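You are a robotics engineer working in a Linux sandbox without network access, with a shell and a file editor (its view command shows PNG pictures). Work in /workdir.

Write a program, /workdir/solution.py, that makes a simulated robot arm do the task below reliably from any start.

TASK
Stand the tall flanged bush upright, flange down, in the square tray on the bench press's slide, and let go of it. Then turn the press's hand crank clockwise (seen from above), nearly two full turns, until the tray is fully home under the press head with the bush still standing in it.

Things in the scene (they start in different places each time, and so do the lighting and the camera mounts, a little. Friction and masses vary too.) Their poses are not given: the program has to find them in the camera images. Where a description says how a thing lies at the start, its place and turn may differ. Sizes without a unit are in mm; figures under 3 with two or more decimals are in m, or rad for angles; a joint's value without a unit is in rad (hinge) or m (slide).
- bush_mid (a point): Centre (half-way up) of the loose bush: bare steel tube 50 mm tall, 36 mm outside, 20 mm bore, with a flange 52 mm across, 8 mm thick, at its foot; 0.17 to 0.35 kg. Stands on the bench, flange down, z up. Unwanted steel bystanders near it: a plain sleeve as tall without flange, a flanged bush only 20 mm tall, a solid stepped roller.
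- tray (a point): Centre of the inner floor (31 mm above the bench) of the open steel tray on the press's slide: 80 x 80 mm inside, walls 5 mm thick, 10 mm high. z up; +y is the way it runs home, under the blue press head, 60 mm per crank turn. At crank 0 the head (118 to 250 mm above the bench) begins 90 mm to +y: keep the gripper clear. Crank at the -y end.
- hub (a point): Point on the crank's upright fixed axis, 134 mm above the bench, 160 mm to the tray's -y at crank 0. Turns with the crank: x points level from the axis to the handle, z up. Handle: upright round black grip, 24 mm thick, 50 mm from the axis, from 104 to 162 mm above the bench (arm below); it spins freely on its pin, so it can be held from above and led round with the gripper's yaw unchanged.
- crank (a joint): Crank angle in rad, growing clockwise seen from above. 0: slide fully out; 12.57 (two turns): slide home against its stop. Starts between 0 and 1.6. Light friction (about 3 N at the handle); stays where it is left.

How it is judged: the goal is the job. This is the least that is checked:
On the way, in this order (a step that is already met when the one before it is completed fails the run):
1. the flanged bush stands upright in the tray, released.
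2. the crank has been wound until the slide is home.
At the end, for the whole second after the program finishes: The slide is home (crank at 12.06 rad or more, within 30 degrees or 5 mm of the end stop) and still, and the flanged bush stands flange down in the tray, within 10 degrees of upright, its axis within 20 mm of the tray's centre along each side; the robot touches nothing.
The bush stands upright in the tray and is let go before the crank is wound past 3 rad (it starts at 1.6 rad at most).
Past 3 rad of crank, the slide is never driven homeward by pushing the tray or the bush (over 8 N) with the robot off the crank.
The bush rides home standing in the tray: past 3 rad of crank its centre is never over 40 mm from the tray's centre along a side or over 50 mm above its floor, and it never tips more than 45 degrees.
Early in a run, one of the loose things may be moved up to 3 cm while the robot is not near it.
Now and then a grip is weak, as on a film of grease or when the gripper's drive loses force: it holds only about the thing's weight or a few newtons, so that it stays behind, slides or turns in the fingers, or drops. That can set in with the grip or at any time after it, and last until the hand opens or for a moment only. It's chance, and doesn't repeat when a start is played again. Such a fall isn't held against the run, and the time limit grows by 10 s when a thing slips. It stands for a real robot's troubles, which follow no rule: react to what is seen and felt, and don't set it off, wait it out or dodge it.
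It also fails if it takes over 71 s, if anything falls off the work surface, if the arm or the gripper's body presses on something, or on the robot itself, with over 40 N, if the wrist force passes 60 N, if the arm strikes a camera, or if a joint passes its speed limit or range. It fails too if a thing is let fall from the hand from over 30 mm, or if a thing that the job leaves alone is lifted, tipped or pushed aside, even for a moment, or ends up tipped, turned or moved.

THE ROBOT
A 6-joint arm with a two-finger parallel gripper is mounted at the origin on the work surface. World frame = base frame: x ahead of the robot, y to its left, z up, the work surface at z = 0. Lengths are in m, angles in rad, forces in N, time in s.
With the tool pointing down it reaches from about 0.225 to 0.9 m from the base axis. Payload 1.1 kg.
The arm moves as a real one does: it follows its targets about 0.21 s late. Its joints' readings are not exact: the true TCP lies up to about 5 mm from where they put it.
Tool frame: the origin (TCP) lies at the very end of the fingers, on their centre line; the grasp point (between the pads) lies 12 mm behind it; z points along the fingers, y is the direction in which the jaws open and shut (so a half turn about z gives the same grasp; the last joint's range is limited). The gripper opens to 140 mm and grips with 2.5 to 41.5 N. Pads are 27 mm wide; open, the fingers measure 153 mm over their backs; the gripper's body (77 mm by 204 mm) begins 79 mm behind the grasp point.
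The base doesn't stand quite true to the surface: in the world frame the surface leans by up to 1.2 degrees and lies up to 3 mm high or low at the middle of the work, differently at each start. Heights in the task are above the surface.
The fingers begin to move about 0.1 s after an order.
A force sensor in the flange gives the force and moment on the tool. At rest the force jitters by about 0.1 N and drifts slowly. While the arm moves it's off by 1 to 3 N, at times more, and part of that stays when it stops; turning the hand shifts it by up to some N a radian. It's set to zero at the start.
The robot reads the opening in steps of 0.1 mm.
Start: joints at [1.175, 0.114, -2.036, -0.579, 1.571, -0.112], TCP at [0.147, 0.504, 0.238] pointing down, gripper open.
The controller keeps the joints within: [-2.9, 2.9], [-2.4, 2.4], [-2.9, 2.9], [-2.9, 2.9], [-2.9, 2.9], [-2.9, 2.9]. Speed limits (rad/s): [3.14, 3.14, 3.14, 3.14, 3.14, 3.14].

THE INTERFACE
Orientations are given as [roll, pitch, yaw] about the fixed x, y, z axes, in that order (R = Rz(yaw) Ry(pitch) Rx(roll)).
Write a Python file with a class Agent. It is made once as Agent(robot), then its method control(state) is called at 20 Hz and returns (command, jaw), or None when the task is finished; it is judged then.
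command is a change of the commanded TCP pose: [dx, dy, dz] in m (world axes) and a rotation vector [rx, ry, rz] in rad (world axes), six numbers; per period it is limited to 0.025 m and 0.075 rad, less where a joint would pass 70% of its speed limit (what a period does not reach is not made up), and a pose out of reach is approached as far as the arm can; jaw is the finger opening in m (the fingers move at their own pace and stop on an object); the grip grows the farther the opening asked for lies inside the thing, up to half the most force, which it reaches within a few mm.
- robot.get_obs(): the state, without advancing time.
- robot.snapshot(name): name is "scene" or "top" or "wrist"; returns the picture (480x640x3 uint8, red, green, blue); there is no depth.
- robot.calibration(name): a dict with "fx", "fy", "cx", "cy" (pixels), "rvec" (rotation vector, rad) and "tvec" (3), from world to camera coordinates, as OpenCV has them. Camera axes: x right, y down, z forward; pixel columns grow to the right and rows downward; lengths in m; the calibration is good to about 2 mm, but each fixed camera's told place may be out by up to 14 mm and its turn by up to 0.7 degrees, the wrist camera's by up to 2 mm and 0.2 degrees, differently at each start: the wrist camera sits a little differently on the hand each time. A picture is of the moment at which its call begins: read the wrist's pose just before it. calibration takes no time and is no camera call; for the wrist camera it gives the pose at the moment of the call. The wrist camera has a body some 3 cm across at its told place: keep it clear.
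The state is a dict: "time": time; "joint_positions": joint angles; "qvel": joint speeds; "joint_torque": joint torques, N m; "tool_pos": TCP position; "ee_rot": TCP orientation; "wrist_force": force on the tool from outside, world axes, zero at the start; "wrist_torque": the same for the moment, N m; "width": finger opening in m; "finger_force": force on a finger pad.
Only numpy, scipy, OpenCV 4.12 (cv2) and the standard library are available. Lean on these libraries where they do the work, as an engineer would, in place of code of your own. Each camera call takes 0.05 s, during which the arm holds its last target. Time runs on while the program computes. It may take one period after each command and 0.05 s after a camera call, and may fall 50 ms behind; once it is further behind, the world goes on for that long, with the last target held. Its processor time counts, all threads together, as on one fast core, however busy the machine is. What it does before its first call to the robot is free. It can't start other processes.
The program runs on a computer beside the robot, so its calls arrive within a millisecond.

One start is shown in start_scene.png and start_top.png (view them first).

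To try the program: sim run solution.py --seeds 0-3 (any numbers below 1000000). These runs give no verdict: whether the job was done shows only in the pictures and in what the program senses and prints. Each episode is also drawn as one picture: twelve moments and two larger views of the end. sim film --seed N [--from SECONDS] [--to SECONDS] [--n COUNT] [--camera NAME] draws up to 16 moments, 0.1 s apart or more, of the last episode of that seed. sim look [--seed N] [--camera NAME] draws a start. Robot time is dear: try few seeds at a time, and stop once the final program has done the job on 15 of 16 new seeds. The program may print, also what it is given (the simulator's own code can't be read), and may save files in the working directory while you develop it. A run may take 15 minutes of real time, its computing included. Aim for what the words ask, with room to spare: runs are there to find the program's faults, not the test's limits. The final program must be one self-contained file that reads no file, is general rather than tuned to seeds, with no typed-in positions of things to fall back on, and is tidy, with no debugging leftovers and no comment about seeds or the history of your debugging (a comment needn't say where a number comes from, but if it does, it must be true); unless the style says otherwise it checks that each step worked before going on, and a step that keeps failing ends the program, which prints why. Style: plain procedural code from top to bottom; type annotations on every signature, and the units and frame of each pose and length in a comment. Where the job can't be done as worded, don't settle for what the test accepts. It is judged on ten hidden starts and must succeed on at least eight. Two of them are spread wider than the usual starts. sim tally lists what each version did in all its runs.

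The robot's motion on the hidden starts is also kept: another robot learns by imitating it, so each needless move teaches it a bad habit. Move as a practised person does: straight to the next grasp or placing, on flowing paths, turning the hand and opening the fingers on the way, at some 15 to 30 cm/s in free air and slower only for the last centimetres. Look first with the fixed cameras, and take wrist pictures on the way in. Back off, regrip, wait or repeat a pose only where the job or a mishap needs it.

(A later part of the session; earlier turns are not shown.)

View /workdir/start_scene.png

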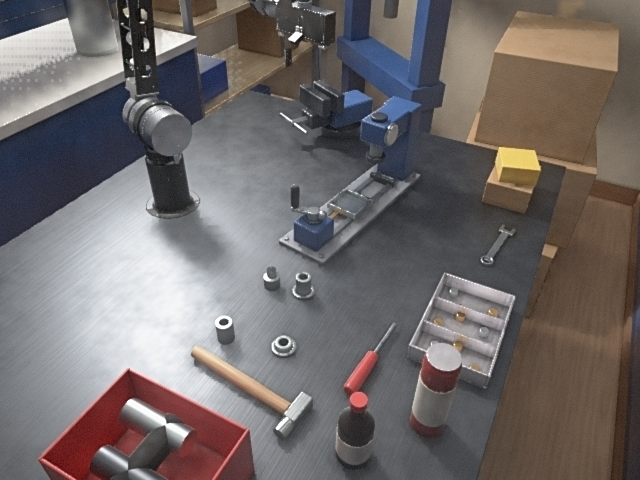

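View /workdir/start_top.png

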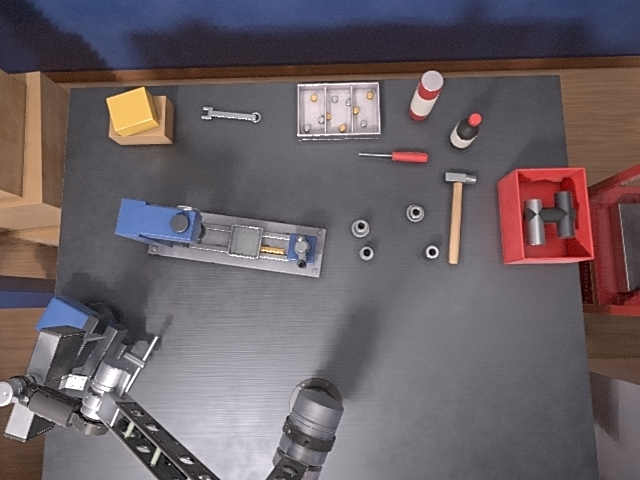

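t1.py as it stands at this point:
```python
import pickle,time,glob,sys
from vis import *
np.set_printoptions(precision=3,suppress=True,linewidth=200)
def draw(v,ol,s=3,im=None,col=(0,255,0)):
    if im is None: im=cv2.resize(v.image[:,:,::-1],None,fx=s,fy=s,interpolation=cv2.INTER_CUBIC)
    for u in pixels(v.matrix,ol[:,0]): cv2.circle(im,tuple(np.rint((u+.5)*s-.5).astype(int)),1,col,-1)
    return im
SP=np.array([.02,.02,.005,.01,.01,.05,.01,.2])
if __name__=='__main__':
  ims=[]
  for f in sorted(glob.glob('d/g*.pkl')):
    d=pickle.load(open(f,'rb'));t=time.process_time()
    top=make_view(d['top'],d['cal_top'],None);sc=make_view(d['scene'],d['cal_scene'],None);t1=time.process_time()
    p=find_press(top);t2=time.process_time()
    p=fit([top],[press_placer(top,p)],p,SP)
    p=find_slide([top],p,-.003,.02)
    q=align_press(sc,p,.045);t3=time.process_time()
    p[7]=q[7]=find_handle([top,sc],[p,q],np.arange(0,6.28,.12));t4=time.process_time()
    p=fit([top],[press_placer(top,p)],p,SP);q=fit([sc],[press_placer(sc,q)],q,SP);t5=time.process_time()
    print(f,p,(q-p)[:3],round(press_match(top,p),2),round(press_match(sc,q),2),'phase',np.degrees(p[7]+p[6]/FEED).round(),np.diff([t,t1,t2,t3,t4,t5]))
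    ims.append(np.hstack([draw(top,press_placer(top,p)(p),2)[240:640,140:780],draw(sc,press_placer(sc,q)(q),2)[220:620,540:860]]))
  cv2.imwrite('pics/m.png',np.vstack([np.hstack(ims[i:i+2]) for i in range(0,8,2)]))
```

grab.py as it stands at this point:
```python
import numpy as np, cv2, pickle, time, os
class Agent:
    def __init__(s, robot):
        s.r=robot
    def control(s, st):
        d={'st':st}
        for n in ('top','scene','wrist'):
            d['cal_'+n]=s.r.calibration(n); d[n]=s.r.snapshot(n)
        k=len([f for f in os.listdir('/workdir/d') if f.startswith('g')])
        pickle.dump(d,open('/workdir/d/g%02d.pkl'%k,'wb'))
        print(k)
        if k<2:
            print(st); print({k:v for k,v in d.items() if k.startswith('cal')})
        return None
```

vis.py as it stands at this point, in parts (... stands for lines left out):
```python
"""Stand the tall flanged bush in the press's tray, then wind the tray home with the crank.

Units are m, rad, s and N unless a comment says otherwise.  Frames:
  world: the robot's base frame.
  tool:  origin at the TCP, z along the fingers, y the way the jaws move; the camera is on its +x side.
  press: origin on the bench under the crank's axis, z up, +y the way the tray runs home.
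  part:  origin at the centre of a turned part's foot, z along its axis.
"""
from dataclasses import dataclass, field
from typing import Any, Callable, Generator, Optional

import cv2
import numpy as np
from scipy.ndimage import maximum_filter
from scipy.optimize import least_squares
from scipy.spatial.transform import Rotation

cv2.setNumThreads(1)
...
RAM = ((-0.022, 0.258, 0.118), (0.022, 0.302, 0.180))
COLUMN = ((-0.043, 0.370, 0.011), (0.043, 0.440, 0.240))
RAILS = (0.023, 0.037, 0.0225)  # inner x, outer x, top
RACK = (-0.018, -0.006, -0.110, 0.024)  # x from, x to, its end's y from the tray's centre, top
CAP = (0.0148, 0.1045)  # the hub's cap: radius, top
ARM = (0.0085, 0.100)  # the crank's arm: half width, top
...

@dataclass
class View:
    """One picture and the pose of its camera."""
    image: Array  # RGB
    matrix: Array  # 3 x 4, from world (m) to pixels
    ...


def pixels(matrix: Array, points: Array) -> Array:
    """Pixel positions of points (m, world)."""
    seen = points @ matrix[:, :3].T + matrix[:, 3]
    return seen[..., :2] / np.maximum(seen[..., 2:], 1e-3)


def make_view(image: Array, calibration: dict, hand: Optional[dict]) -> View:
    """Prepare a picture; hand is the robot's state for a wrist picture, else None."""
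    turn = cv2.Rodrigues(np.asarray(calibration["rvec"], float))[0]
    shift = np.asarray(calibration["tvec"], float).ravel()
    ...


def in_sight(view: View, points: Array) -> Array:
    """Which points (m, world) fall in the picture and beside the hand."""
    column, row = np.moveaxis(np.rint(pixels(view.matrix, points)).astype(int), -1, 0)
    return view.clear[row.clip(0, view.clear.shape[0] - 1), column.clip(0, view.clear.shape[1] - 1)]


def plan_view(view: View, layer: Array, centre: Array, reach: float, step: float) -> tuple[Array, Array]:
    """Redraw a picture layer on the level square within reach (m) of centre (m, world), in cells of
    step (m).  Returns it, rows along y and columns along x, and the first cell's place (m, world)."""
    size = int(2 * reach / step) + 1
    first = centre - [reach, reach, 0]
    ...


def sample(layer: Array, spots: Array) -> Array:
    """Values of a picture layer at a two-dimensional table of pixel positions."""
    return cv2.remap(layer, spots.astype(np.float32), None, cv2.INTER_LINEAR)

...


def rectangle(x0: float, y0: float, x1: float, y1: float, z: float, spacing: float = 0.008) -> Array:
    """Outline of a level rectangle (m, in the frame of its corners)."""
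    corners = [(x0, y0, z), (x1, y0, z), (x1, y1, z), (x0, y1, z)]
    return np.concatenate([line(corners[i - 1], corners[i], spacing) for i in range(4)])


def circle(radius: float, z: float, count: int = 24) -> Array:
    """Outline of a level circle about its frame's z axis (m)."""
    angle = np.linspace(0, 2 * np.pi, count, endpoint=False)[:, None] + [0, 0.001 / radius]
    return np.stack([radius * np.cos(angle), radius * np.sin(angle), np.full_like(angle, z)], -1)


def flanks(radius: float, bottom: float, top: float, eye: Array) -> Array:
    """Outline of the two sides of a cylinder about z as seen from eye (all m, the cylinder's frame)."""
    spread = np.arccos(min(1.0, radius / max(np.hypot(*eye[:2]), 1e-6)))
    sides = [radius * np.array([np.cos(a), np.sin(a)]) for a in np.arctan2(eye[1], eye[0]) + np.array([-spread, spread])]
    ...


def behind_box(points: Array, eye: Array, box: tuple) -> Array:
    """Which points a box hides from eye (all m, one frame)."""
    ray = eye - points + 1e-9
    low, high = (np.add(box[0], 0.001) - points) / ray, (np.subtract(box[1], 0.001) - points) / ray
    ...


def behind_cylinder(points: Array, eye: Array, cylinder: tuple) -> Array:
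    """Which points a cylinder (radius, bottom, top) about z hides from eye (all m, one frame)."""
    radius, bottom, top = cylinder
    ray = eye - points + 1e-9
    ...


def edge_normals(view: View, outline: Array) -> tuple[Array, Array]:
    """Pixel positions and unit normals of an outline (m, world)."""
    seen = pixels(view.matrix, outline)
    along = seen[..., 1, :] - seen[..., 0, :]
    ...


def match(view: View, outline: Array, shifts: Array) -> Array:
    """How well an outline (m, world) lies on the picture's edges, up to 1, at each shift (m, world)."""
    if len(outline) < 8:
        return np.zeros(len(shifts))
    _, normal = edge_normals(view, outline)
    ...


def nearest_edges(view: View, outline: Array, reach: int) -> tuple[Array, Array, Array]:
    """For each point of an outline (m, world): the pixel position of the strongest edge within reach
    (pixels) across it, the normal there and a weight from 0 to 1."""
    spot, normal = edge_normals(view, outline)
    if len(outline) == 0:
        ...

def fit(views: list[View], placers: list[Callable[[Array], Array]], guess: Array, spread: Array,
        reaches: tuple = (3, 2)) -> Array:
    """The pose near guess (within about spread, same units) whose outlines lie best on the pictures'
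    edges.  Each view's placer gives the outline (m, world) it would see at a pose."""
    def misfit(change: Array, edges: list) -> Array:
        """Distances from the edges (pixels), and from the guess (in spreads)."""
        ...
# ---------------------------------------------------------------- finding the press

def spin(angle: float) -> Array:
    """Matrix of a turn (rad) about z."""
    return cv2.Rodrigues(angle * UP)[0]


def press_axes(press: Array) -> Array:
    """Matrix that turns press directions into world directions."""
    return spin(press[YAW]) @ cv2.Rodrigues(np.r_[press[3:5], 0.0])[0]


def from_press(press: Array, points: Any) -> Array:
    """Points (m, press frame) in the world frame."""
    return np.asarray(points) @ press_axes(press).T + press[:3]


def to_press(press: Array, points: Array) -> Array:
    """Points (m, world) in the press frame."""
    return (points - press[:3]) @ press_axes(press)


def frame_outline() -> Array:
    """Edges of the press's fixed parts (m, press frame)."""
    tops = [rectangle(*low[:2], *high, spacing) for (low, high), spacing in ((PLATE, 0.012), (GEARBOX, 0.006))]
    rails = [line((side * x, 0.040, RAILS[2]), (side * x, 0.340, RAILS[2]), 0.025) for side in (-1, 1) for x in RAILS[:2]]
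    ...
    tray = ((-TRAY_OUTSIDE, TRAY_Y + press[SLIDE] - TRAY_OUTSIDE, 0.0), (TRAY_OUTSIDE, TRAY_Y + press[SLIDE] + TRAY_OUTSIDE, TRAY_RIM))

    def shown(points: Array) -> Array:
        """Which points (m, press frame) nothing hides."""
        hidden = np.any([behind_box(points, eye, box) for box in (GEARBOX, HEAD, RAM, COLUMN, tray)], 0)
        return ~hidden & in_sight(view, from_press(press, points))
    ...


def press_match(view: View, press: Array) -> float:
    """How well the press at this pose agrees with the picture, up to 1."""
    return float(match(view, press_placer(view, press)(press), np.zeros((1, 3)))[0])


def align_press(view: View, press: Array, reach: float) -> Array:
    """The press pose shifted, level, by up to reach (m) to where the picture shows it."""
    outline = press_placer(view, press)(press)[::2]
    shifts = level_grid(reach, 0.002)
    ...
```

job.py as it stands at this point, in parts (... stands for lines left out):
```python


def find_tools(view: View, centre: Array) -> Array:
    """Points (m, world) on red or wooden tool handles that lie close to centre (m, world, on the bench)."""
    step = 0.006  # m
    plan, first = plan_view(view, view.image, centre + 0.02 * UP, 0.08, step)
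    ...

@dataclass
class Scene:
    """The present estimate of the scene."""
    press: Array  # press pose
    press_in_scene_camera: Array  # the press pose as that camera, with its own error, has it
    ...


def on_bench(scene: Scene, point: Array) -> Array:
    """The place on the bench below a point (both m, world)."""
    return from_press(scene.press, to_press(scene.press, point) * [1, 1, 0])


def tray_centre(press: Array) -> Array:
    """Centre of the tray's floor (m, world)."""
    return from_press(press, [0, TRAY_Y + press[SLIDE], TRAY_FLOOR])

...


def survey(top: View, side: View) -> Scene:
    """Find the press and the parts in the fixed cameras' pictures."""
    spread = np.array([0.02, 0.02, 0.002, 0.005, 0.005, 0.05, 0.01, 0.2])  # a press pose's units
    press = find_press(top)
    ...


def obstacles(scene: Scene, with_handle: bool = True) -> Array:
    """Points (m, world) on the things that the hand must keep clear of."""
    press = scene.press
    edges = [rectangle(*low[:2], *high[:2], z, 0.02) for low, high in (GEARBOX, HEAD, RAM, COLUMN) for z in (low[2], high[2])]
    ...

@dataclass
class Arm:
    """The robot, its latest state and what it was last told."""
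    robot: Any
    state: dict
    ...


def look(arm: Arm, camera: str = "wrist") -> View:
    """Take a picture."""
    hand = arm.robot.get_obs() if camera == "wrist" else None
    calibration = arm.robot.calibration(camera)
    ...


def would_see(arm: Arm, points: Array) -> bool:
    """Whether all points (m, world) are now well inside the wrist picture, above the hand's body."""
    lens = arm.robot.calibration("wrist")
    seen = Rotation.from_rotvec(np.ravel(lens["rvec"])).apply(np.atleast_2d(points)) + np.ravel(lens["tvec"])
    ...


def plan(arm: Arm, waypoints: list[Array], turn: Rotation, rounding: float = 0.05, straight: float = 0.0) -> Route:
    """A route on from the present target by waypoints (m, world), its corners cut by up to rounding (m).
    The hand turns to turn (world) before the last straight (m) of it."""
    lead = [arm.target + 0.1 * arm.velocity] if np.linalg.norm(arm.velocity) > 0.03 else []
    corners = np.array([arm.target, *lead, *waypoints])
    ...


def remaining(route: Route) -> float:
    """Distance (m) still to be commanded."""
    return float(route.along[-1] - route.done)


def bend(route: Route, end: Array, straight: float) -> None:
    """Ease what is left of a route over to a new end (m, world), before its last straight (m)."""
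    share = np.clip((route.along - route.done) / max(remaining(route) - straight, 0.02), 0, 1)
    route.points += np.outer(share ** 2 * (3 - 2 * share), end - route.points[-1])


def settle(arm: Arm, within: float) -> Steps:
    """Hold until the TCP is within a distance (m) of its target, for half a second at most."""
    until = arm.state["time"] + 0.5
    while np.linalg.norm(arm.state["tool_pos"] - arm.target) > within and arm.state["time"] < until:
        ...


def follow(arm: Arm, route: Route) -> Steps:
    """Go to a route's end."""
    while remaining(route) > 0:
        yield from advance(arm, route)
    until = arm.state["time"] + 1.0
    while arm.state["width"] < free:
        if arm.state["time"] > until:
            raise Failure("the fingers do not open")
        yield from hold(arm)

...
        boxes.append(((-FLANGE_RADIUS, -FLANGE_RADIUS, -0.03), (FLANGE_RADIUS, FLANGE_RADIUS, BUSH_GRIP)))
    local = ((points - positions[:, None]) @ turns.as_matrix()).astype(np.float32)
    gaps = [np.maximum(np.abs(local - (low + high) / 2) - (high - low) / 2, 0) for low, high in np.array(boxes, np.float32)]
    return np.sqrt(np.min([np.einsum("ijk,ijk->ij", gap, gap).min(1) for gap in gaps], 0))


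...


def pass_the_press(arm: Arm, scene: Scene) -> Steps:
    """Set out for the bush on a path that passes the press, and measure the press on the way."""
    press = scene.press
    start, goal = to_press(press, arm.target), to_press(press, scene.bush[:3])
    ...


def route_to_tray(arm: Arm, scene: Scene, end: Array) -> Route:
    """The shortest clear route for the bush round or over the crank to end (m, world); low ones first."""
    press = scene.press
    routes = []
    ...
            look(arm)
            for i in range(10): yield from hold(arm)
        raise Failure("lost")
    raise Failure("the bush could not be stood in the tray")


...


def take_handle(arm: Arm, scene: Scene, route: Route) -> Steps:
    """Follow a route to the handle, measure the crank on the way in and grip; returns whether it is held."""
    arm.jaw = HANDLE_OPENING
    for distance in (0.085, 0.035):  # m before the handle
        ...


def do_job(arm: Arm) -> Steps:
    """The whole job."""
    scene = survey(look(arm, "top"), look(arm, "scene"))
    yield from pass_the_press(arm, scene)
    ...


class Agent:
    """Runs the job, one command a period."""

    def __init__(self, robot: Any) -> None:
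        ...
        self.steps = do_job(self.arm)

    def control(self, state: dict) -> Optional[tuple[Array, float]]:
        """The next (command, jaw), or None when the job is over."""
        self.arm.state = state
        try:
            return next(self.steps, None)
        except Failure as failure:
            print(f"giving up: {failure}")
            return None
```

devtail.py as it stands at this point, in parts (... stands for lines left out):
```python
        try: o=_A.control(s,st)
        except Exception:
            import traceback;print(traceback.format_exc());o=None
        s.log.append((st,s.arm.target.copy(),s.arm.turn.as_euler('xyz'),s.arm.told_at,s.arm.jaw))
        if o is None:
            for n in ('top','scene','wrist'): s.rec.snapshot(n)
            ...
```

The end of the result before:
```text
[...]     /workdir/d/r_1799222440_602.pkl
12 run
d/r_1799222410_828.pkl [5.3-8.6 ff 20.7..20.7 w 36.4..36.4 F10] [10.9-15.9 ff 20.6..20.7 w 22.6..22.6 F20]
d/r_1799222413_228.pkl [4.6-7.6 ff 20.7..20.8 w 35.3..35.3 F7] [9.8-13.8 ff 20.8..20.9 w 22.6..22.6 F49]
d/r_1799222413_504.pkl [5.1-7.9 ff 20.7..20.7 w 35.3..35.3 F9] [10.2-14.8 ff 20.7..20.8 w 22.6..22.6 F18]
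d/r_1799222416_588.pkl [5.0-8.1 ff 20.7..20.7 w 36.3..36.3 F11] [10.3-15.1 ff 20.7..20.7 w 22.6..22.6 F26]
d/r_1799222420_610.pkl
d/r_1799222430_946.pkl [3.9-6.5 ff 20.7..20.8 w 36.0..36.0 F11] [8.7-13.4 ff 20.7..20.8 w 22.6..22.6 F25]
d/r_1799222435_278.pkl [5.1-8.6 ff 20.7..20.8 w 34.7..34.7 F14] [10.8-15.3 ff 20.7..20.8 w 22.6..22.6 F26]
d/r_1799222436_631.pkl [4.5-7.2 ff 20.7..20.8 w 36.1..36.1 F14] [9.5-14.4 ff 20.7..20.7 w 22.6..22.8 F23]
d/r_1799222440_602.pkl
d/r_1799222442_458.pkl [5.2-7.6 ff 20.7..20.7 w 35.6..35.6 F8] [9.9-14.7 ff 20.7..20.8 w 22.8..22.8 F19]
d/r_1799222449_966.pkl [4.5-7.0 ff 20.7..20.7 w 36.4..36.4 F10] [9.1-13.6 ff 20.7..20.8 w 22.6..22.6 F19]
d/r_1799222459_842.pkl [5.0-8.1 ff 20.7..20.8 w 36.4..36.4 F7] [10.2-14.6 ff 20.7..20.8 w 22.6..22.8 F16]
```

```bash
cd /workdir; cat > t6.py <<'E'
from t1 import *
ims=[]
for f in ('d/r_1799222420_610.pkl','d/r_1799222440_602.pkl'):
    P,L=pickle.load(open(f,'rb'));top=make_view(P[0][3],P[0][2],None)
    p=find_press(top);print(p,press_match(top,p))
    b=blueness(top);plan,first=plan_view(top,b,np.array([.4,0,.073]),.6,.004);ls=2*cv2.blur(plan,(19,19))-3*cv2.blur(plan,(41,41));print(peaks(ls,first,.004,.1,12))
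    ims.append(np.hstack([draw(top,press_placer(top,p)(p),1),cv2.cvtColor((b*255).astype(np.uint8),8),P[1][3][:,:,::-1]]))
cv2.imwrite('pics/m.png',np.vstack(ims))
E
python3 t6.py
```

View /workdir/pics/m.png

```text
[ 1.009  0.482  0.     0.     0.    -3.115  0.008  0.   ] 0.09639256447553635
[[0.552 0.092 0.073]
 [1.    0.488 0.073]
 [0.556 0.38  0.073]]
[ 0.602  0.315  0.     0.     0.    -3.142  0.008  0.   ] 0.08088508993387222
[[0.6   0.468 0.073]
 [0.604 0.388 0.073]
 [0.608 0.324 0.073]
 [0.604 0.276 0.073]]
```

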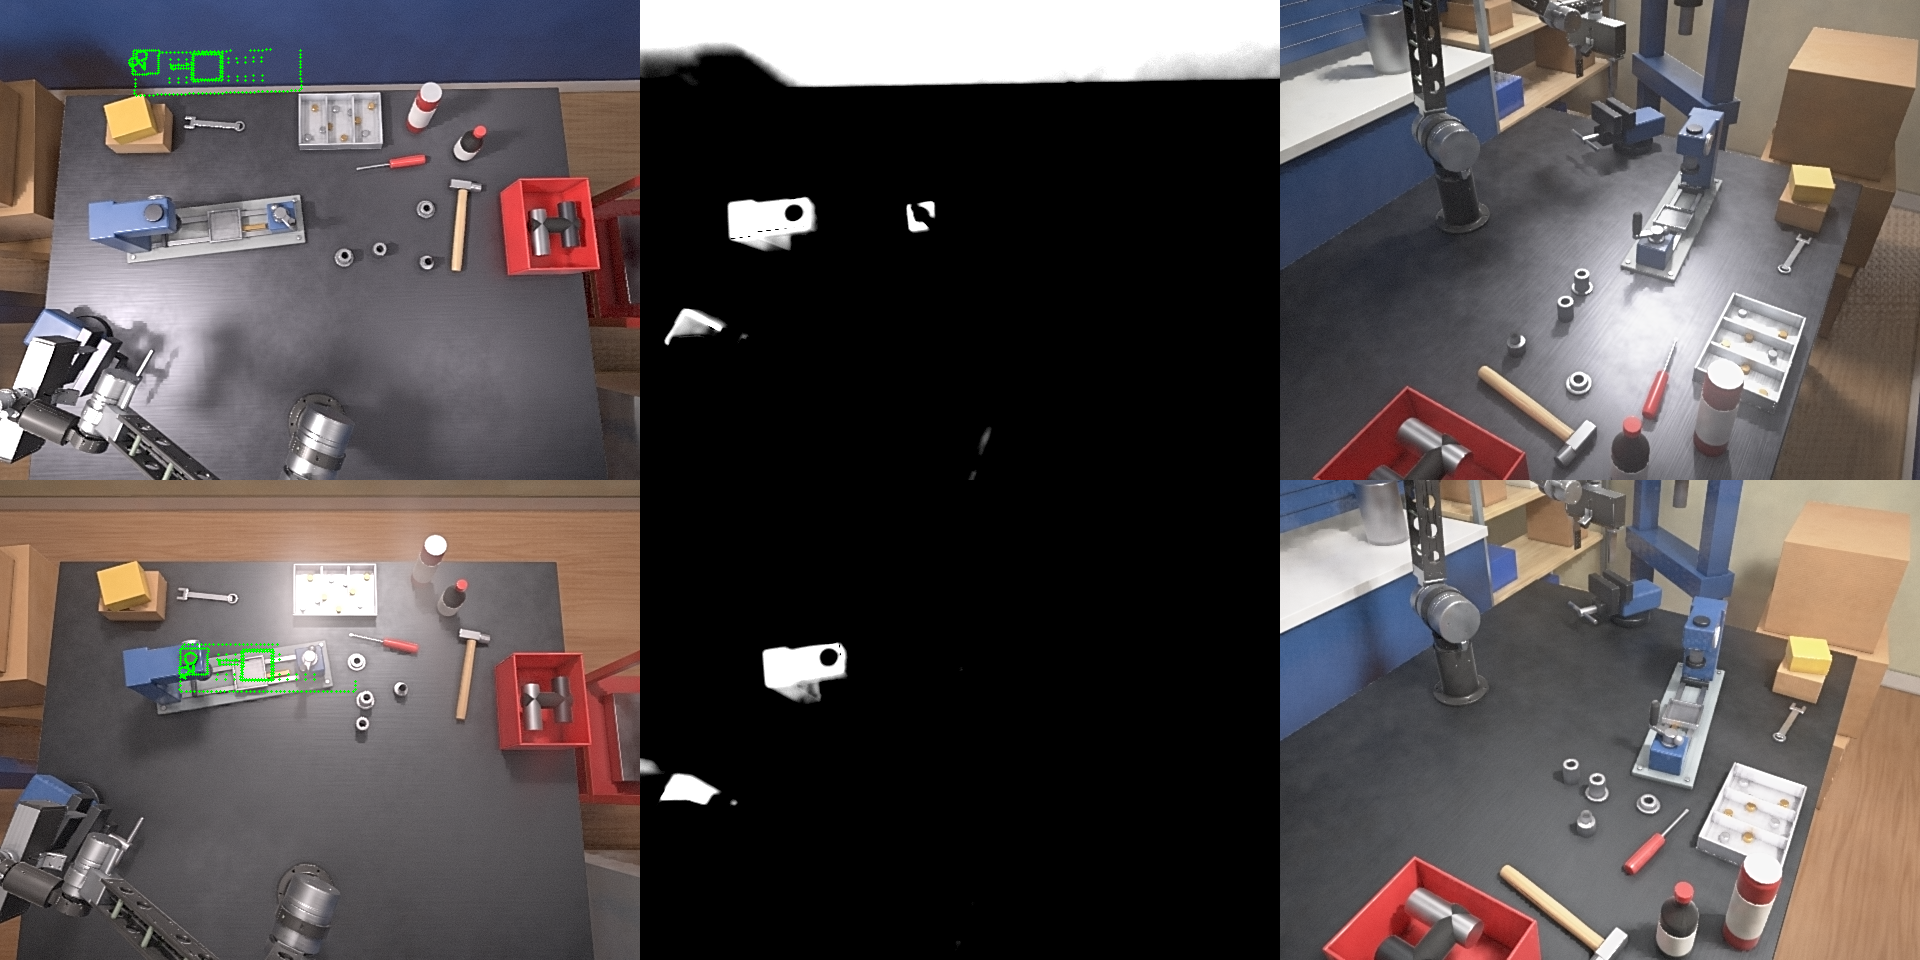

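```bash
cd /workdir; cat > solution.py <<'E'
"""Stand the tall flanged bush in the press's tray, then wind the tray home with the crank.

The fixed cameras give a first estimate of the press and the bush; wrist pictures taken on the move
refine it.  Everything is found by laying wire-frame outlines on the pictures' edges.  The job itself
is do_job, at the end of the file.

Units are m, rad, s and N unless a comment says otherwise.  Frames:
  world: the robot's base frame.
  tool:  origin at the TCP, z along the fingers, y the way the jaws move; the camera is on its +x side.
  press: origin on the bench under the crank's axis, z up, +y the way the tray runs home.
  part:  origin at the centre of a turned part's foot, z along its axis.
A tilt is the x and y of a level rotation vector (rad, world) that leans something from upright.
  press pose: origin (m, world), tilt, yaw (rad, world), crank angle (rad).
  part pose:  foot (m, world), tilt.
  attitude:   the hand's tilt from pointing down, and the yaw of tool x (rad, world, not wrapped).
"""
from dataclasses import dataclass, field, replace
from typing import Any, Callable, Generator, Optional

import cv2
import numpy as np
from scipy.ndimage import maximum_filter
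from scipy.optimize import least_squares
from scipy.spatial.transform import Rotation

cv2.setNumThreads(1)

Array = np.ndarray
Placer = Callable[[Array], Array]  # from a pose to the outline (m, world) that one picture shows of it
Steps = Generator[tuple[Array, float], None, Any]  # yields one (command, jaw) a period

UP = np.array([0.0, 0.0, 1.0])
NO_SHIFT = np.zeros((1, 3))
TILT, YAW, CRANK = slice(3, 5), 5, 6  # places in a pose

# Turned parts, as stacks of cylinders (radius, bottom, top), m, part frame.  The radii are those of the
# edges that show in pictures, a little inside the nominal ones.
BUSH = ((0.0253, 0.0, 0.008), (0.017, 0.008, 0.050))
SHORT_BUSH = ((0.0253, 0.0, 0.008), (0.017, 0.008, 0.020))
SLEEVE = ((0.017, 0.0, 0.050),)
BORE_RADIUS, TUBE_RADIUS, FLANGE_RADIUS, BUSH_HEIGHT = 0.0103, 0.018, 0.026, 0.050  # m

# The press, m, press frame.  Boxes are (low corner, high corner).
PLATE = ((-0.069, -0.054, 0.0), (0.069, 0.443, 0.011))
GEARBOX = ((-0.037, -0.037, 0.011), (0.037, 0.037, 0.073))
HEAD = ((-0.035, 0.250, 0.180), (0.035, 0.370, 0.250))
RAM = ((-0.025, 0.252, 0.118), (0.025, 0.305, 0.180))
COLUMN = ((-0.043, 0.370, 0.011), (0.043, 0.440, 0.240))
RAIL_SIDES, RAIL_TOP = (-0.037, -0.023, 0.023, 0.037), 0.0225
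RACK = (-0.018, -0.006, -0.110, 0.024)  # x from, x to, its end's y from the tray's centre, top
CAP = (0.0148, 0.1045)  # the hub's cap: radius, top
CRANK_ARM = (0.0085, 0.100)  # half width, top
TRAY_Y = 0.160  # the tray's centre at crank 0
TRAY_FLOOR, TRAY_RIM = 0.031, 0.041
TRAY_INSIDE, TRAY_OUTSIDE = 0.040, 0.045  # half widths
CRANK_RADIUS, HANDLE_RADIUS, HANDLE_FOOT, HANDLE_TOP = 0.050, 0.012, 0.104, 0.162
HANDLE_BEARING = np.radians(223.0)  # at crank 0, anticlockwise from press +x
FEED = 0.060 / (2 * np.pi)  # m of slide per rad of crank
CRANK_HOME = 4 * np.pi  # rad

# The hand's body, its bracket, the wrist and the camera, as boxes, m, tool frame.
HAND = (((-0.032, -0.102, -0.19), (0.032, 0.102, -0.091)), ((-0.058, -0.03, -0.22), (0.0, 0.03, -0.091)),
        ((-0.035, -0.035, -0.30), (0.035, 0.035, -0.19)), ((0.03, -0.012, -0.191), (0.091, 0.022, -0.156)))
LAST_JOINT_RANGE = 2.7  # rad either way, short of the controller's limit

PERIOD = 0.05  # s
ARM_EASING = 0.13  # s, the part of the arm's lag that rounds off a path
CRUISE, CREEP = 0.27, 0.028  # m/s
ACCELERATION = 0.8  # m/s^2
TURN_RATE = 1.1  # rad/s, of the hand
WIND_RATE, FEEL_RATE = 3.2, 0.4  # rad/s, of the crank
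MARGIN = 0.02  # m, wanted between the hand and other things on the way
OPENING = 0.060  # m between the fingers on the way to a grip
SQUEEZE = 0.012  # m, the opening asked for lies this far inside a thing
BUSH_GRIP = 0.018  # m, the TCP above the standing bush's foot
HANDLE_GRIP = 0.125  # m, the TCP above the bench
UPRIGHT, LYING = 0.12, 0.55  # rad of lean: the bush stands below the first, has to be stood up above the second


class Failure(Exception):
    """A step that did not work and is not worth another try."""


# ---------------------------------------------------------------- frames

def spin(angle: float) -> Array:
    """Matrix of a turn (rad) about z."""
    return cv2.Rodrigues(angle * UP)[0]


def leaning(tilt: Array) -> Array:
    """Matrix of a tilt."""
    return cv2.Rodrigues(np.array([tilt[0], tilt[1], 0.0]))[0]


def tilt_towards(heading: float, lean: float) -> Array:
    """The tilt that leans a thing's top by lean (rad) towards a heading (rad, world)."""
    return lean * np.array([-np.sin(heading), np.cos(heading)])


def hand_turn(attitude: Array) -> Rotation:
    """Tool orientation (world) of an attitude, or of each in a table."""
    return Rotation.from_rotvec(attitude * [1, 1, 0]) * Rotation.from_rotvec(attitude * UP) * Rotation.from_rotvec([np.pi, 0, 0])


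def press_axes(press: Array) -> Array:
    """Matrix that turns press directions into world directions."""
    return leaning(press[TILT]) @ spin(press[YAW])


def from_press(press: Array, points: Any) -> Array:
    """Points (m, press frame) in the world frame."""
    return np.asarray(points) @ press_axes(press).T + press[:3]


def to_press(press: Array, points: Array) -> Array:
    """Points (m, world) in the press frame."""
    return (points - press[:3]) @ press_axes(press)


def on_bench(press: Array, point: Array) -> Array:
    """The place on the bench below a point (both m, world)."""
    return from_press(press, to_press(press, point) * [1, 1, 0])


def crank_axes(angle: float) -> Array:
    """Matrix from crank directions (x towards the handle) to press directions at a crank angle (rad)."""
    return spin(HANDLE_BEARING - angle)


def tray_shift(press: Array) -> Array:
    """The point on the bench under the tray's centre (m, press frame)."""
    return np.array([0, TRAY_Y + FEED * press[CRANK], 0])


def tray_centre(press: Array) -> Array:
    """Centre of the tray's floor (m, world)."""
    return from_press(press, tray_shift(press) + TRAY_FLOOR * UP)


def handle_grip(press: Array) -> Array:
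    """The TCP's place (m, world) for holding the handle."""
    return from_press(press, crank_axes(press[CRANK]) @ [CRANK_RADIUS, 0, HANDLE_GRIP])


def press_attitude(press: Array) -> Array:
    """The attitude that has the hand's body across the press and its camera away from the head."""
    return np.r_[press[TILT], press[YAW] - np.pi / 2]


# ---------------------------------------------------------------- pictures

@dataclass
class View:
    """One picture and the pose of its camera."""
    image: Array  # RGB
    matrix: Array  # 3 x 4, from world (m) to pixels
    eye: Array  # the camera's place, m, world
    grad_x: Array  # colour gradients, grey levels per pixel
    grad_y: Array
    grain: Array  # edge direction as (cos, sin) of twice its normal's angle, fading out on weak edges
    clear: Array  # True where the robot's own hand does not hide the scene


def camera_matrix(calibration: dict) -> Array:
    """The 3 x 4 matrix from world (m) to pixels."""
    lens = np.array([[calibration["fx"], 0, calibration["cx"]], [0, calibration["fy"], calibration["cy"]], [0, 0, 1]])
    return lens @ np.c_[cv2.Rodrigues(np.asarray(calibration["rvec"], float))[0], np.ravel(calibration["tvec"])]


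def pixels(matrix: Array, points: Array) -> Array:
    """Pixel positions of points (m, world)."""
    seen = points @ matrix[:, :3].T + matrix[:, 3]
    return seen[..., :2] / np.maximum(seen[..., 2:], 1e-3)


def hand_mask(matrix: Array, hand: dict, clear: Array) -> None:
    """Blank the pixels of clear that the hand hides in a wrist picture taken in the robot state hand."""
    half = hand["width"] / 2  # m
    boxes = [((-0.04, -0.2, -0.092), (0.004, 0.2, -0.091))]  # the body, then fingers and their slides; m, tool frame
    for side in (-1, 1):
        boxes.append(((-0.014, side * (half - 0.001), -0.09), (0.014, side * (half + 0.008), 0.001)))
        boxes.append(((-0.014, side * half, -0.09), (0.006, side * (half + 0.042), -0.079)))
    tool = Rotation.from_euler("xyz", hand["ee_rot"])
    for box in boxes:
        corners = tool.apply(np.array(np.meshgrid(*zip(*box))).reshape(3, -1).T) + hand["tool_pos"]
        cv2.fillConvexPoly(clear, cv2.convexHull(pixels(matrix, corners).astype(np.int32)), 0)


def make_view(image: Array, calibration: dict, hand: Optional[dict]) -> View:
    """Prepare a picture; hand is the robot's state for a wrist picture, else None."""
    matrix = camera_matrix(calibration)
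    smooth = cv2.GaussianBlur(image, (3, 3), 0.6)
    grad_x = cv2.Sobel(smooth, cv2.CV_32F, 1, 0, scale=1 / 8)
    grad_y = cv2.Sobel(smooth, cv2.CV_32F, 0, 1, scale=1 / 8)
    mean = np.full((1, 3), 1 / 3, np.float32)
    xx, yy, xy = (cv2.transform(a * b, mean) for a, b in ((grad_x, grad_x), (grad_y, grad_y), (grad_x, grad_y)))
    strength = xx + yy + 10.0 ** 2
    grain = cv2.merge([(xx - yy) / strength, 2 * xy / strength])
    clear = np.zeros(image.shape[:2], np.uint8)
    clear[3:-3, 3:-3] = 1
    if hand is not None:
        hand_mask(matrix, hand, clear)
    return View(image, matrix, -np.linalg.solve(matrix[:, :3], matrix[:, 3]), grad_x, grad_y, grain, clear > 0)


def in_sight(view: View, points: Array) -> Array:
    """Which points (m, world) fall in the picture and beside the hand."""
    column, row = np.moveaxis(np.rint(pixels(view.matrix, points)).astype(int), -1, 0)
    return view.clear[row.clip(0, view.clear.shape[0] - 1), column.clip(0, view.clear.shape[1] - 1)]


def plan_view(view: View, layer: Array, centre: Array, reach: float, step: float) -> tuple[Array, Array]:
    """Redraw a picture layer on the level square within reach (m) of centre (m, world), in cells of
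    step (m).  Returns it, rows along y and columns along x, and the first cell's place (m, world)."""
    size = int(2 * reach / step) + 1
    first = centre - [reach, reach, 0]
    to_world = np.array([[step, 0, first[0]], [0, step, first[1]], [0, 0, first[2]], [0, 0, 1]])
    flags = cv2.INTER_LINEAR | cv2.WARP_INVERSE_MAP
    return cv2.warpPerspective(layer, view.matrix @ to_world, (size, size), flags=flags), first


def sample(layer: Array, spots: Array) -> Array:
    """Values of a picture layer at a two-dimensional table of pixel positions."""
    return cv2.remap(layer, spots.astype(np.float32), None, cv2.INTER_LINEAR)


# ---------------------------------------------------------------- outlines and their fit to pictures
# An outline is an array (n, 2, 3): n edge points, each with a second point 1 mm along its edge, in m.

def line(start: tuple, end: tuple, spacing: float = 0.008) -> Array:
    """Outline of a straight edge, a point every spacing (m), in the frame of its ends (m)."""
    span = np.subtract(end, start)
    length = np.linalg.norm(span)
    count = max(2, round(length / spacing))
    points = start + np.outer((np.arange(count) + 0.5) / count, span)
    return np.stack([points, points + 0.001 * span / length], 1)


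def rectangle(x0: float, y0: float, x1: float, y1: float, z: float, spacing: float = 0.008) -> Array:
    """Outline of a level rectangle (m, in the frame of its corners)."""
    corners = [(x0, y0, z), (x1, y0, z), (x1, y1, z), (x0, y1, z)]
    return np.concatenate([line(corners[i - 1], corners[i], spacing) for i in range(4)])


def circle(radius: float, z: float, count: int = 24) -> Array:
    """Outline of a level circle about its frame's z axis (m)."""
    angle = 2 * np.pi / count * np.arange(count)[:, None] + [0, 0.001 / radius]
    return np.stack([radius * np.cos(angle), radius * np.sin(angle), np.full_like(angle, z)], -1)


def flanks(radius: float, bottom: float, top: float, eye: Array) -> Array:
    """Outline of the two sides of a cylinder about z as seen from eye (all m, the cylinder's frame)."""
    towards, spread = np.arctan2(eye[1], eye[0]), np.arccos(radius / max(np.hypot(*eye[:2]), radius))
    sides = [(radius * np.cos(angle), radius * np.sin(angle)) for angle in (towards - spread, towards + spread)]
    return np.concatenate([line((*side, bottom), (*side, top), 0.005) for side in sides])


def behind_box(points: Array, eye: Array, box: Any) -> Array:
    """Which points a box hides from eye (all m, one frame)."""
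    ray = eye - points + 1e-9
    low, high = (np.add(box[0], 0.001) - points) / ray, (np.subtract(box[1], 0.001) - points) / ray
    return np.maximum(np.minimum(low, high).max(1), 0) < np.maximum(low, high).min(1)


def behind_cylinder(points: Array, eye: Array, cylinder: tuple) -> Array:
    """Which points a cylinder (radius, bottom, top) about z hides from eye (all m, one frame)."""
    radius, bottom, top = cylinder
    ray = eye - points + 1e-9
    ends = np.sort((np.array([bottom + 0.0003, top - 0.0003]) - points[:, 2:]) / ray[:, 2:], 1)
    nearest = -(points[:, :2] * ray[:, :2]).sum(1) / (ray[:, :2] ** 2).sum(1)
    nearest = np.clip(nearest, np.maximum(ends[:, 0], 0), ends[:, 1])
    return (ends[:, 1] > 0) & (np.hypot(*(points + nearest[:, None] * ray)[:, :2].T) < radius - 0.0003)


def edge_normals(view: View, outline: Array) -> tuple[Array, Array]:
    """Pixel positions and unit normals of an outline (m, world)."""
    seen = pixels(view.matrix, outline)
    along = seen[:, 1] - seen[:, 0]
    return seen[:, 0], along[:, ::-1] * [1, -1] / (np.linalg.norm(along, axis=1, keepdims=True) + 1e-9)


def match(view: View, outline: Array, shifts: Array = NO_SHIFT) -> Array:
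    """How well an outline (m, world) lies on the picture's edges, up to 1, at each shift (m, world).
    An outline of which little is in sight counts for little."""
    if len(outline) == 0:
        return np.zeros(len(shifts))
    _, normal = edge_normals(view, outline)
    points = (outline[:, 0] @ view.matrix[:, :3].T + view.matrix[:, 3]).astype(np.float32)
    moves = (shifts @ view.matrix[:, :3].T).astype(np.float32)
    column, row, depth = (np.add.outer(moves[:, i], points[:, i]) for i in range(3))
    grain = cv2.remap(view.grain, column / depth, row / depth, cv2.INTER_LINEAR)
    wanted = np.c_[normal[:, 0] ** 2 - normal[:, 1] ** 2, 2 * normal[:, 0] * normal[:, 1]].astype(np.float32)
    return np.einsum("ij,j->i", grain.reshape(len(shifts), -1), wanted.ravel()) / max(len(outline), 45)


def best_shift(view: View, outline: Array, shifts: Array) -> tuple[float, Array]:
    """The best match of an outline (m, world) over shifts (m, world), and that shift."""
    scores = match(view, outline, shifts)
    return float(scores.max()), shifts[scores.argmax()]


def level_grid(reach: float, step: float) -> Array:
    """Level shifts (m, world) on a square grid of step (m), out to a radius of reach (m)."""
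    ticks = step * np.arange(-round(reach / step), round(reach / step) + 1)
    grid = np.array(np.meshgrid(ticks, ticks, [0.0])).reshape(3, -1).T
    return grid[np.linalg.norm(grid, axis=1) <= reach + step / 2]


def shifted(pose: Array, shift: Array) -> Array:
    """A press or part pose moved by shift (m, world)."""
    return np.r_[pose[:3] + shift, pose[3:]]


def nearest_edges(view: View, outline: Array, reach: int) -> tuple[Array, Array, Array]:
    """For each point of an outline (m, world): the pixel position of the strongest edge within reach
    (pixels) across it, the normal there and a weight from 0 to 1."""
    spot, normal = edge_normals(view, outline)
    if len(outline) == 0:
        return spot, normal, np.zeros(0)
    offsets = np.arange(-reach, reach + 0.25, 0.5)
    spots = spot[:, None] + offsets[:, None] * normal[:, None]
    across = sample(view.grad_x, spots) * normal[:, None, :1] + sample(view.grad_y, spots) * normal[:, None, 1:]
    strength = np.linalg.norm(across, axis=2)
    best = (strength * np.exp(-0.5 * (offsets / reach) ** 2)).argmax(1)
    around = np.take_along_axis(strength, (best[:, None] + np.arange(-2, 3)).clip(0, len(offsets) - 1), 1)
    offset = offsets[best] + around ** 2 @ np.arange(-1, 1.25, 0.5) / ((around ** 2).sum(1) + 1e-9)
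    return spot + offset[:, None] * normal, normal, around[:, 2] / (around[:, 2] + 20.0)


def fit(views: list[View], placers: list[Placer], guess: Array, spread: Array, reaches: tuple = (3, 2)) -> Array:
    """The pose near guess (within about spread, same units) whose outlines lie best on the pictures'
    edges, which are sought within each of reaches (pixels) in turn."""
    def misfit(change: Array, edges: list) -> Array:
        """Softened distances from the edges (pixels), then those from the guess (in spreads)."""
        pose = guess + spread * change
        gaps = np.concatenate([weight * ((pixels(view.matrix, placer(pose)[:, 0]) - spot) * normal).sum(1)
                               for view, placer, (spot, normal, weight) in zip(views, placers, edges)])
        return np.r_[gaps / (1 + (gaps / 0.7) ** 2) ** 0.25, 2 * change]

    change = np.zeros(len(guess))
    for reach in reaches:
        edges = [nearest_edges(view, placer(guess + spread * change), reach) for view, placer in zip(views, placers)]
        change = least_squares(misfit, change, args=(edges,), method="lm", ftol=1e-2, max_nfev=3 * (len(guess) + 1)).x
    return guess + spread * change


# ---------------------------------------------------------------- finding the press

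def frame_outline() -> Array:
    """Edges of the press's fixed parts (m, press frame)."""
    tops = [rectangle(*low[:2], *high, spacing) for (low, high), spacing in ((PLATE, 0.012), (GEARBOX, 0.006))]
    rails = [line((x, 0.040, RAIL_TOP), (x, 0.340, RAIL_TOP), 0.025) for x in RAIL_SIDES]
    return np.concatenate(tops + rails + [circle(*CAP)])


def slide_outline() -> Array:
    """Edges of the tray's rim and of the rack that drives it (m, press frame moved by tray_shift)."""
    rim = [rectangle(-half, -half, half, half, TRAY_RIM) for half in (TRAY_INSIDE, TRAY_OUTSIDE)]
    left, right, end, top = RACK
    rack = [line((x, end, top), (x, -0.055, top)) for x in (left, right)]
    return np.concatenate(rim + rack + [line((left, end, top), (right, end, top), 0.002)])


def crank_outline(eye: Array) -> Array:
    """Edges of the crank's arm and handle as seen from eye (both m, press frame turned by crank_axes)."""
    axis = np.array([CRANK_RADIUS, 0, 0])
    half, top = CRANK_ARM
    arm = np.concatenate([line((0.017, y, top), (0.041, y, top), 0.003) for y in (-half, half)])
    arm = arm[~behind_cylinder(arm[:, 0] - axis, eye - axis, (HANDLE_RADIUS, HANDLE_FOOT, HANDLE_TOP))]
    shoulder = circle(HANDLE_RADIUS - 0.001, HANDLE_TOP - 0.007, 16)  # the handle is rounded at its ends
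    sides = flanks(HANDLE_RADIUS - 0.0005, HANDLE_FOOT + 0.012, HANDLE_TOP - 0.008, eye - axis)
    return np.concatenate([arm, shoulder + axis, sides + axis])


FRAME_OUTLINE, SLIDE_OUTLINE = frame_outline(), slide_outline()


def press_placer(view: View, press: Array) -> Placer:
    """The placer of press poses near this one."""
    eye = to_press(press, view.eye)
    tray = tray_shift(press) + [(-TRAY_OUTSIDE, -TRAY_OUTSIDE, 0.0), (TRAY_OUTSIDE, TRAY_OUTSIDE, TRAY_RIM)]

    def shown(points: Array) -> Array:
        """Which points (m, press frame) nothing hides."""
        hidden = np.any([behind_box(points, eye, box) for box in (GEARBOX, HEAD, RAM, COLUMN, tray)], 0)
        return ~hidden & in_sight(view, from_press(press, points))

    crank = crank_outline(eye @ crank_axes(press[CRANK]))
    crank = crank[shown(crank[:, 0] @ crank_axes(press[CRANK]).T)]
    frame = FRAME_OUTLINE[shown(FRAME_OUTLINE[:, 0])]
    slide = SLIDE_OUTLINE[shown(SLIDE_OUTLINE[:, 0] + tray_shift(press))]
    return lambda pose: from_press(pose, np.concatenate([frame, slide + tray_shift(pose), crank @ crank_axes(pose[CRANK]).T]))


def press_match(view: View, press: Array) -> float:
    """How well the press at this pose agrees with the picture, up to 1."""
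    return float(match(view, press_placer(view, press)(press))[0])


def align_press(view: View, press: Array, reach: float) -> Array:
    """The press pose shifted, level, by up to reach (m) to where the picture shows it."""
    return shifted(press, best_shift(view, press_placer(view, press)(press)[::2], level_grid(reach, 0.002))[1])


def find_crank(views: list[View], presses: list[Array], angles: Array) -> float:
    """Which of the crank angles (rad) the pictures show, each at its own press pose."""
    scores = np.zeros(len(angles))
    for view, press in zip(views, presses):
        eye = to_press(press, view.eye)
        for i, angle in enumerate(angles):
            crank = crank_outline(eye @ crank_axes(angle)) @ crank_axes(angle).T
            for outline in (crank, SLIDE_OUTLINE + [0, TRAY_Y + FEED * angle, 0]):
                outline = from_press(press, outline)
                scores[i] += match(view, outline[in_sight(view, outline[:, 0])])[0]
    return float(angles[scores.argmax()])


def find_press(view: View) -> Array:
    """The press pose in a fixed camera's picture.  Each long straight edge on the bench is tried as a
    side of the plate or of a rail, both ways round, with the press slid along it."""
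    step = 0.003  # m
    grey = cv2.cvtColor(view.image, cv2.COLOR_RGB2GRAY)
    plan, first = plan_view(view, grey, np.array([0.5, 0.0, PLATE[1][2]]), 0.5, step)  # the arm's reach ahead
    segments = cv2.createLineSegmentDetector().detect(plan)[0]
    if segments is None:
        raise Failure("no straight edges in the picture")
    ends = first[:2] + step * segments.reshape(-1, 2, 2)
    ends = ends[np.argsort(-np.linalg.norm(ends[:, 1] - ends[:, 0], axis=1))[:30]]
    sides = (PLATE[0][0], *RAIL_SIDES, PLATE[1][0])
    places = np.array(np.meshgrid(sides, -np.arange(0.0, 0.4, 0.004), [0.0])).reshape(3, -1).T  # m, press frame
    outline = np.concatenate([FRAME_OUTLINE[FRAME_OUTLINE[:, 0, 1] < 0.25][::2], SLIDE_OUTLINE[::4] + [0, TRAY_Y + FEED, 0]])
    trials = []
    for start, end in np.concatenate([ends, ends[:, ::-1]]):
        yaw = np.arctan2(*(end - start)[::-1]) - np.pi / 2
        middle = np.r_[(start + end) / 2, 0]
        score, shift = best_shift(view, outline @ spin(yaw).T + middle, places @ spin(yaw).T)
        trials.append((score, np.r_[middle + shift, 0, 0, (yaw + np.pi) % (2 * np.pi) - np.pi, 1.0]))
    spread = np.array([0.02, 0.02, 0.002, 0.005, 0.005, 0.05, 0.01])  # a press pose's units
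    likely = [press for _, press in sorted(trials, key=lambda trial: -trial[0])[:3]]
    fitted = [fit([view], [press_placer(view, press)], press, spread) for press in likely]
    return max(fitted, key=lambda press: press_match(view, press))


# ---------------------------------------------------------------- finding the turned parts

def part_placer(view: View, shape: tuple, pose: Array) -> Placer:
    """The placer of part poses near this one."""
    eye = (view.eye - pose[:3]) @ leaning(pose[TILT])
    edges = [circle(BORE_RADIUS, shape[-1][2] if eye[2] > 0 else 0.0, 16)]
    for radius, bottom, top in shape:
        edges += [circle(radius, top, round(1400 * radius)), circle(radius, bottom, 16)]
        if np.hypot(*eye[:2]) > 0.15 * abs(eye[2]):
            edges.append(flanks(radius, bottom, top, eye))
    outline = np.concatenate(edges)
    hidden = np.any([behind_cylinder(outline[:, 0], eye, cylinder) for cylinder in shape], 0)
    outline = outline[~hidden & in_sight(view, outline[:, 0] @ leaning(pose[TILT]).T + pose[:3])]
    return lambda near: outline @ leaning(near[TILT]).T + near[:3]


def seek_part(view: View, shape: tuple, pose: Array, shifts: Array) -> tuple[float, Array]:
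    """The best match of a part at a part pose moved by each of shifts (m, world), and the pose there."""
    score, shift = best_shift(view, part_placer(view, shape, pose)(pose), shifts)
    return score, shifted(pose, shift)


def find_rings(view: View, centre: Array, reach: float) -> Array:
    """Up to six places (m, world) that look like a bright tube end round a dark bore, on the level of
    centre (m, world) and within reach (m) of it."""
    step = 0.002  # m
    plan, first = plan_view(view, cv2.cvtColor(view.image, cv2.COLOR_RGB2GRAY).astype(np.float32), centre, reach, step)
    radius = step * np.hypot(*np.mgrid[-9:10, -9:10])
    bore, ring = radius < BORE_RADIUS - 0.002, (radius > BORE_RADIUS + 0.001) & (radius < TUBE_RADIUS - 0.001)
    inside, around, around_squared = (cv2.filter2D(layer, -1, (mask / mask.sum()).astype(np.float32))
                                      for layer, mask in ((plan, bore), (plan, ring), (plan ** 2, ring)))
    unevenness = np.sqrt(np.maximum(around_squared - around ** 2, 0))
    response = (around - inside - 0.7 * unevenness) / (around + 40)
    rows, columns = np.nonzero((response == maximum_filter(response, 21)) & (response > 0.04))
    best = np.argsort(-response[rows, columns])[:6]
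    return first + step * np.c_[columns[best], rows[best], np.zeros(len(best))]


def find_parts(view: View, centre: Array, reach: float) -> list[tuple[Array, Array]]:
    """The turned parts that stand on the level of centre (m, world), within reach (m) of it: for each,
    its match as BUSH, SHORT_BUSH and SLEEVE, and its foot (m, world) as each of them."""
    found = []
    for ring in find_rings(view, centre + BUSH_HEIGHT * UP, reach):
        scores, feet = [], []
        for shape in (BUSH, SHORT_BUSH, SLEEVE):
            height, sight = shape[-1][2], ring - view.eye
            top = view.eye + sight * (centre[2] + height - view.eye[2]) / sight[2]
            score, pose = seek_part(view, shape, np.r_[top - height * UP, 0, 0], level_grid(0.003, 0.001))
            scores.append(score)
            feet.append(pose[:3])
        if max(scores) > 0.36:
            found.append((np.array(scores), np.array(feet)))
    return found


def find_tools(view: View, centre: Array) -> Array:
    """Points (m, world) on red or wooden tool handles that lie close to centre (m, world, on the bench)."""
    step = 0.006  # m
    plan, first = plan_view(view, view.image, centre + 0.02 * UP, 0.08, step)
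    rows, columns = np.nonzero(plan[..., 0].astype(int) - plan[..., 2] > 50)
    return first + np.c_[step * columns, step * rows, np.full(len(rows), 0.008)]


def fit_fallen(views: list[View], pose: Array) -> tuple[float, Array]:
    """Fit the bush, free to lean, from a part pose; returns its match in the last picture and the pose."""
    spread = np.array([0.008, 0.008, 0.006, 0.2, 0.2])  # a part pose's units
    for reaches in ((5, 3), (2,)):
        pose = fit(views, [part_placer(view, BUSH, pose) for view in views], pose, spread, reaches)
    return seek_part(views[-1], BUSH, pose, NO_SHIFT)


def find_fallen(view: View, press: Array, centre: Array, bystanders: list[Array]) -> tuple[float, Array]:
    """The bush at any lean, on the bench or on the press, near centre (m, world, on the bench) and apart
    from the bystanders' feet (m, world); returns its match and part pose."""
    blurred = replace(view, grain=cv2.GaussianBlur(view.grain, (0, 0), 1.5))
    tilts = [tilt_towards(heading, lean) for lean, count in ((0.0, 1), (0.35, 6), (1.35, 16), (1.76, 24))
             for heading in 2 * np.pi / count * np.arange(count)]
    shifts = level_grid(0.042, 0.003)
    trials = []
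    for place in centre + level_grid(0.15, 0.06):
        x, y, _ = to_press(press, place)
        over_press = abs(x) < PLATE[1][0] + 0.02 and y > PLATE[0][1] - 0.02
        for level in (0.0, 0.018, 0.036) if over_press else (0.0,):  # m above the bench
            poses = [np.r_[place + (level + FLANGE_RADIUS * np.sin(np.linalg.norm(tilt))) * UP, tilt] for tilt in tilts]
            trials += sorted((seek_part(blurred, BUSH, pose, shifts) for pose in poses), key=lambda trial: -trial[0])[:3]
    apart = [trial for trial in trials if all(np.linalg.norm((trial[1][:3] - foot)[:2]) > 0.025 for foot in bystanders)]
    fitted = [fit_fallen([view], pose) for _, pose in sorted(apart, key=lambda trial: -trial[0])[:20]]
    return max(fitted, key=lambda trial: trial[0], default=(0.0, np.r_[centre, 0, 0]))


def stands_in_tray(view: View, press: Array) -> bool:
    """Whether the picture shows the bush upright on the tray's floor."""
    return seek_part(view, BUSH, np.r_[tray_centre(press), press[TILT]], level_grid(0.02, 0.001))[0] > 0.24


# ---------------------------------------------------------------- what is known of the scene

@dataclass
class Scene:
    """The present estimate of the scene."""
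    top: View  # the top camera's picture of the start
    side_press: Array  # the press pose as the scene camera, with its own error, has it
    press: Array  # press pose
    bush: Array  # part pose
    bystanders: list[Array]  # the other parts' feet, m, world
    tools: Array = field(default_factory=lambda: np.zeros((0, 3)))  # m, world
    press_views: list[View] = field(default_factory=list)  # the latest wrist pictures of the press
    bush_views: list[View] = field(default_factory=list)  # the same of the bush where it now is


def bush_lean(scene: Scene) -> float:
    """The bush's lean from upright (rad)."""
    return float(np.linalg.norm(scene.bush[TILT]))


def survey(top: View, side: View) -> Scene:
    """Find the press and the parts in the fixed cameras' pictures."""
    press = find_press(top)
    if press_match(top, press) < 0.3:
        press = align_press(top, find_press(side), 0.05)
    side_press = align_press(side, press, 0.05)
    press[CRANK] = side_press[CRANK] = find_crank([top, side], [press, side_press], np.arange(0, 2.0, 0.1))
    if max(press_match(top, press), press_match(side, side_press)) < 0.3:
        raise Failure("the fixed cameras do not show the press")
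    between = (side_press - press)[:3]  # m, world: the scene camera's error less the top camera's
    beyond_crank = from_press(press, [0, -0.2, 0])
    parts = find_parts(top, beyond_crank, 0.36)
    if len(parts) < 4:
        more = [(scores, feet - between) for scores, feet in find_parts(side, beyond_crank + between, 0.36)]
        parts += [new for new in more if all(np.linalg.norm(new[1][0] - old[1][0]) > 0.05 for old in parts)]
    shifts = level_grid(0.02, 0.0015)
    merits = [sum(seek_part(view, BUSH, np.r_[feet[0] + error, 0, 0], shifts)[0] for view, error in ((top, 0), (side, between)))
              for _, feet in parts]
    if max(merits, default=0.0) < 0.7:
        raise Failure("the fixed cameras do not show the bush")
    _, feet = parts.pop(int(np.argmax(merits)))
    return Scene(top, side_press, press, np.r_[feet[0], 0, 0], [feet[scores.argmax()] for scores, feet in parts])


def update_press(scene: Scene, view: View) -> bool:
    """Refine the press pose with a wrist picture; returns whether that shows the press well."""
    press = scene.press
    first = not scene.press_views
    if first:
        press = align_press(view, press, 0.045)
        press[CRANK] = find_crank([view], [press], press[CRANK] + np.linspace(-0.2, 0.2, 7))
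    views = scene.press_views[-1:] + [view]
    spread = np.array([0.004, 0.004, 0.003, 0.005, 0.005, 0.01, 0.1])  # a press pose's units
    press = fit(views, [press_placer(each, press) for each in views], press, spread, (4, 3, 2))
    if press_match(view, press) < 0.28:
        return False
    if first:  # the top camera's error is much the same for the parts as for the press
        shift = (press - scene.press)[:3]
        scene.bush = shifted(scene.bush, shift)
        scene.bystanders = [foot + shift for foot in scene.bystanders]
    scene.press, scene.press_views = press, views
    return True


def update_standing(scene: Scene, view: View) -> bool:
    """Place the standing bush and its neighbours by a wrist picture; returns whether that shows the bush."""
    expected = scene.bush[:3] if scene.bush_views else on_bench(scene.press, scene.bush[:3])
    reach = 0.045 if scene.bush_views else 0.06  # m
    parts = find_parts(view, expected, reach + 0.08)
    likely = [i for i, (scores, feet) in enumerate(parts)
              if np.linalg.norm(feet[0] - expected) < reach and scores[0] > max(0.36, scores[1], scores[2] - 0.12)]
    if not likely:
        return False
    foot = parts.pop(max(likely, key=lambda i: parts[i][0][0]))[1][0]
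    views = (scene.bush_views[-2:] if np.linalg.norm(foot - expected) < 0.005 else []) + [view]
    pose = np.r_[foot, scene.press[TILT]]
    spread = np.array([0.005, 0.005, 0.002, 0.001, 0.001])  # a part pose's units
    scene.bush = fit(views, [part_placer(each, BUSH, pose) for each in views], pose, spread)
    scene.bush_views = views
    seen = [feet[scores.argmax()] for scores, feet in parts]
    unseen = [old for old in scene.bystanders if all(np.linalg.norm(old - new) > 0.04 for new in seen + [foot])]
    scene.bystanders, scene.tools = seen + unseen, find_tools(view, on_bench(scene.press, foot))
    return True


def update_fallen(scene: Scene, view: View) -> bool:
    """Follow the fallen bush, which may still roll, in a wrist picture; returns whether that shows it."""
    _, pose = seek_part(view, BUSH, scene.bush, level_grid(0.025, 0.001))
    views = (scene.bush_views[-2:] if np.linalg.norm((pose - scene.bush)[:3]) < 0.004 else []) + [view]
    score, pose = fit_fallen(views, pose)
    if score > 0.25:
        scene.bush, scene.bush_views = pose, views
    return score > 0.25


def obstacles(scene: Scene) -> Array:
    """Points (m, world) on the things that the hand must keep clear of."""
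    press = scene.press
    edges = [rectangle(*low[:2], *high[:2], z, 0.02) for low, high in (GEARBOX, HEAD, RAM, COLUMN) for z in (low[2], high[2])]
    edges += [rectangle(*PLATE[0][:2], *PLATE[1], 0.025), circle(0.034, 0.108, 12)]  # the circle: the crank's counterweight
    edges.append(rectangle(-TRAY_OUTSIDE, -TRAY_OUTSIDE, TRAY_OUTSIDE, TRAY_OUTSIDE, TRAY_RIM, 0.02) + tray_shift(press))
    handle = crank_axes(press[CRANK]) @ [CRANK_RADIUS, 0, 0]
    edges += [circle(HANDLE_RADIUS, z, 6) + handle for z in np.linspace(HANDLE_FOOT - 0.012, HANDLE_TOP, 4)]
    part = np.concatenate([circle(FLANGE_RADIUS, 0.008, 8), circle(0.02, 0.03, 8), circle(0.02, 0.053, 12)])[:, 0]
    return np.concatenate([from_press(press, np.concatenate(edges)[:, 0]), scene.tools, *(foot + part for foot in scene.bystanders)])


def clearance(positions: Array, attitudes: Array, loaded: bool, points: Array) -> Array:
    """For each TCP position (m, world) and attitude, the least distance (m) to points (m, world) from
    the hand: open, or loaded with the bush."""
    half = (TUBE_RADIUS if loaded else OPENING / 2) + 0.007  # m, to the fingers' backs
    boxes = [*HAND, ((-0.0135, -half, -0.091), (0.0135, half, 0.0))]  # m, tool frame
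    if loaded:
        boxes.append(((-FLANGE_RADIUS, -FLANGE_RADIUS, -0.03), (FLANGE_RADIUS, FLANGE_RADIUS, BUSH_GRIP)))
    local = ((points - positions[:, None]) @ hand_turn(attitudes).as_matrix()).astype(np.float32)
    gaps = [np.maximum(np.abs(local - (low + high) / 2) - (high - low) / 2, 0) for low, high in np.array(boxes, np.float32)]
    return np.sqrt(np.min([np.einsum("ijk,ijk->ij", gap, gap).min(1) for gap in gaps], 0))


# ---------------------------------------------------------------- moving the arm

@dataclass
class Arm:
    """The robot, its latest state and what it was last told."""
    robot: Any
    state: dict
    target: Array  # commanded TCP position, m, world
    attitude: Array  # commanded
    jaw: float  # commanded opening, m
    velocity: Array = field(default_factory=lambda: np.zeros(3))  # of the target, m/s, world
    free_force: Array = field(default_factory=lambda: np.zeros(3))  # the sensor's reading before the last grip, N, world
    told_at: float = 0.0  # s


@dataclass
class Route:
    """A smooth path of the hand and the progress along it."""
    points: Array  # the TCP, m, world
    attitudes: Array  # at each point
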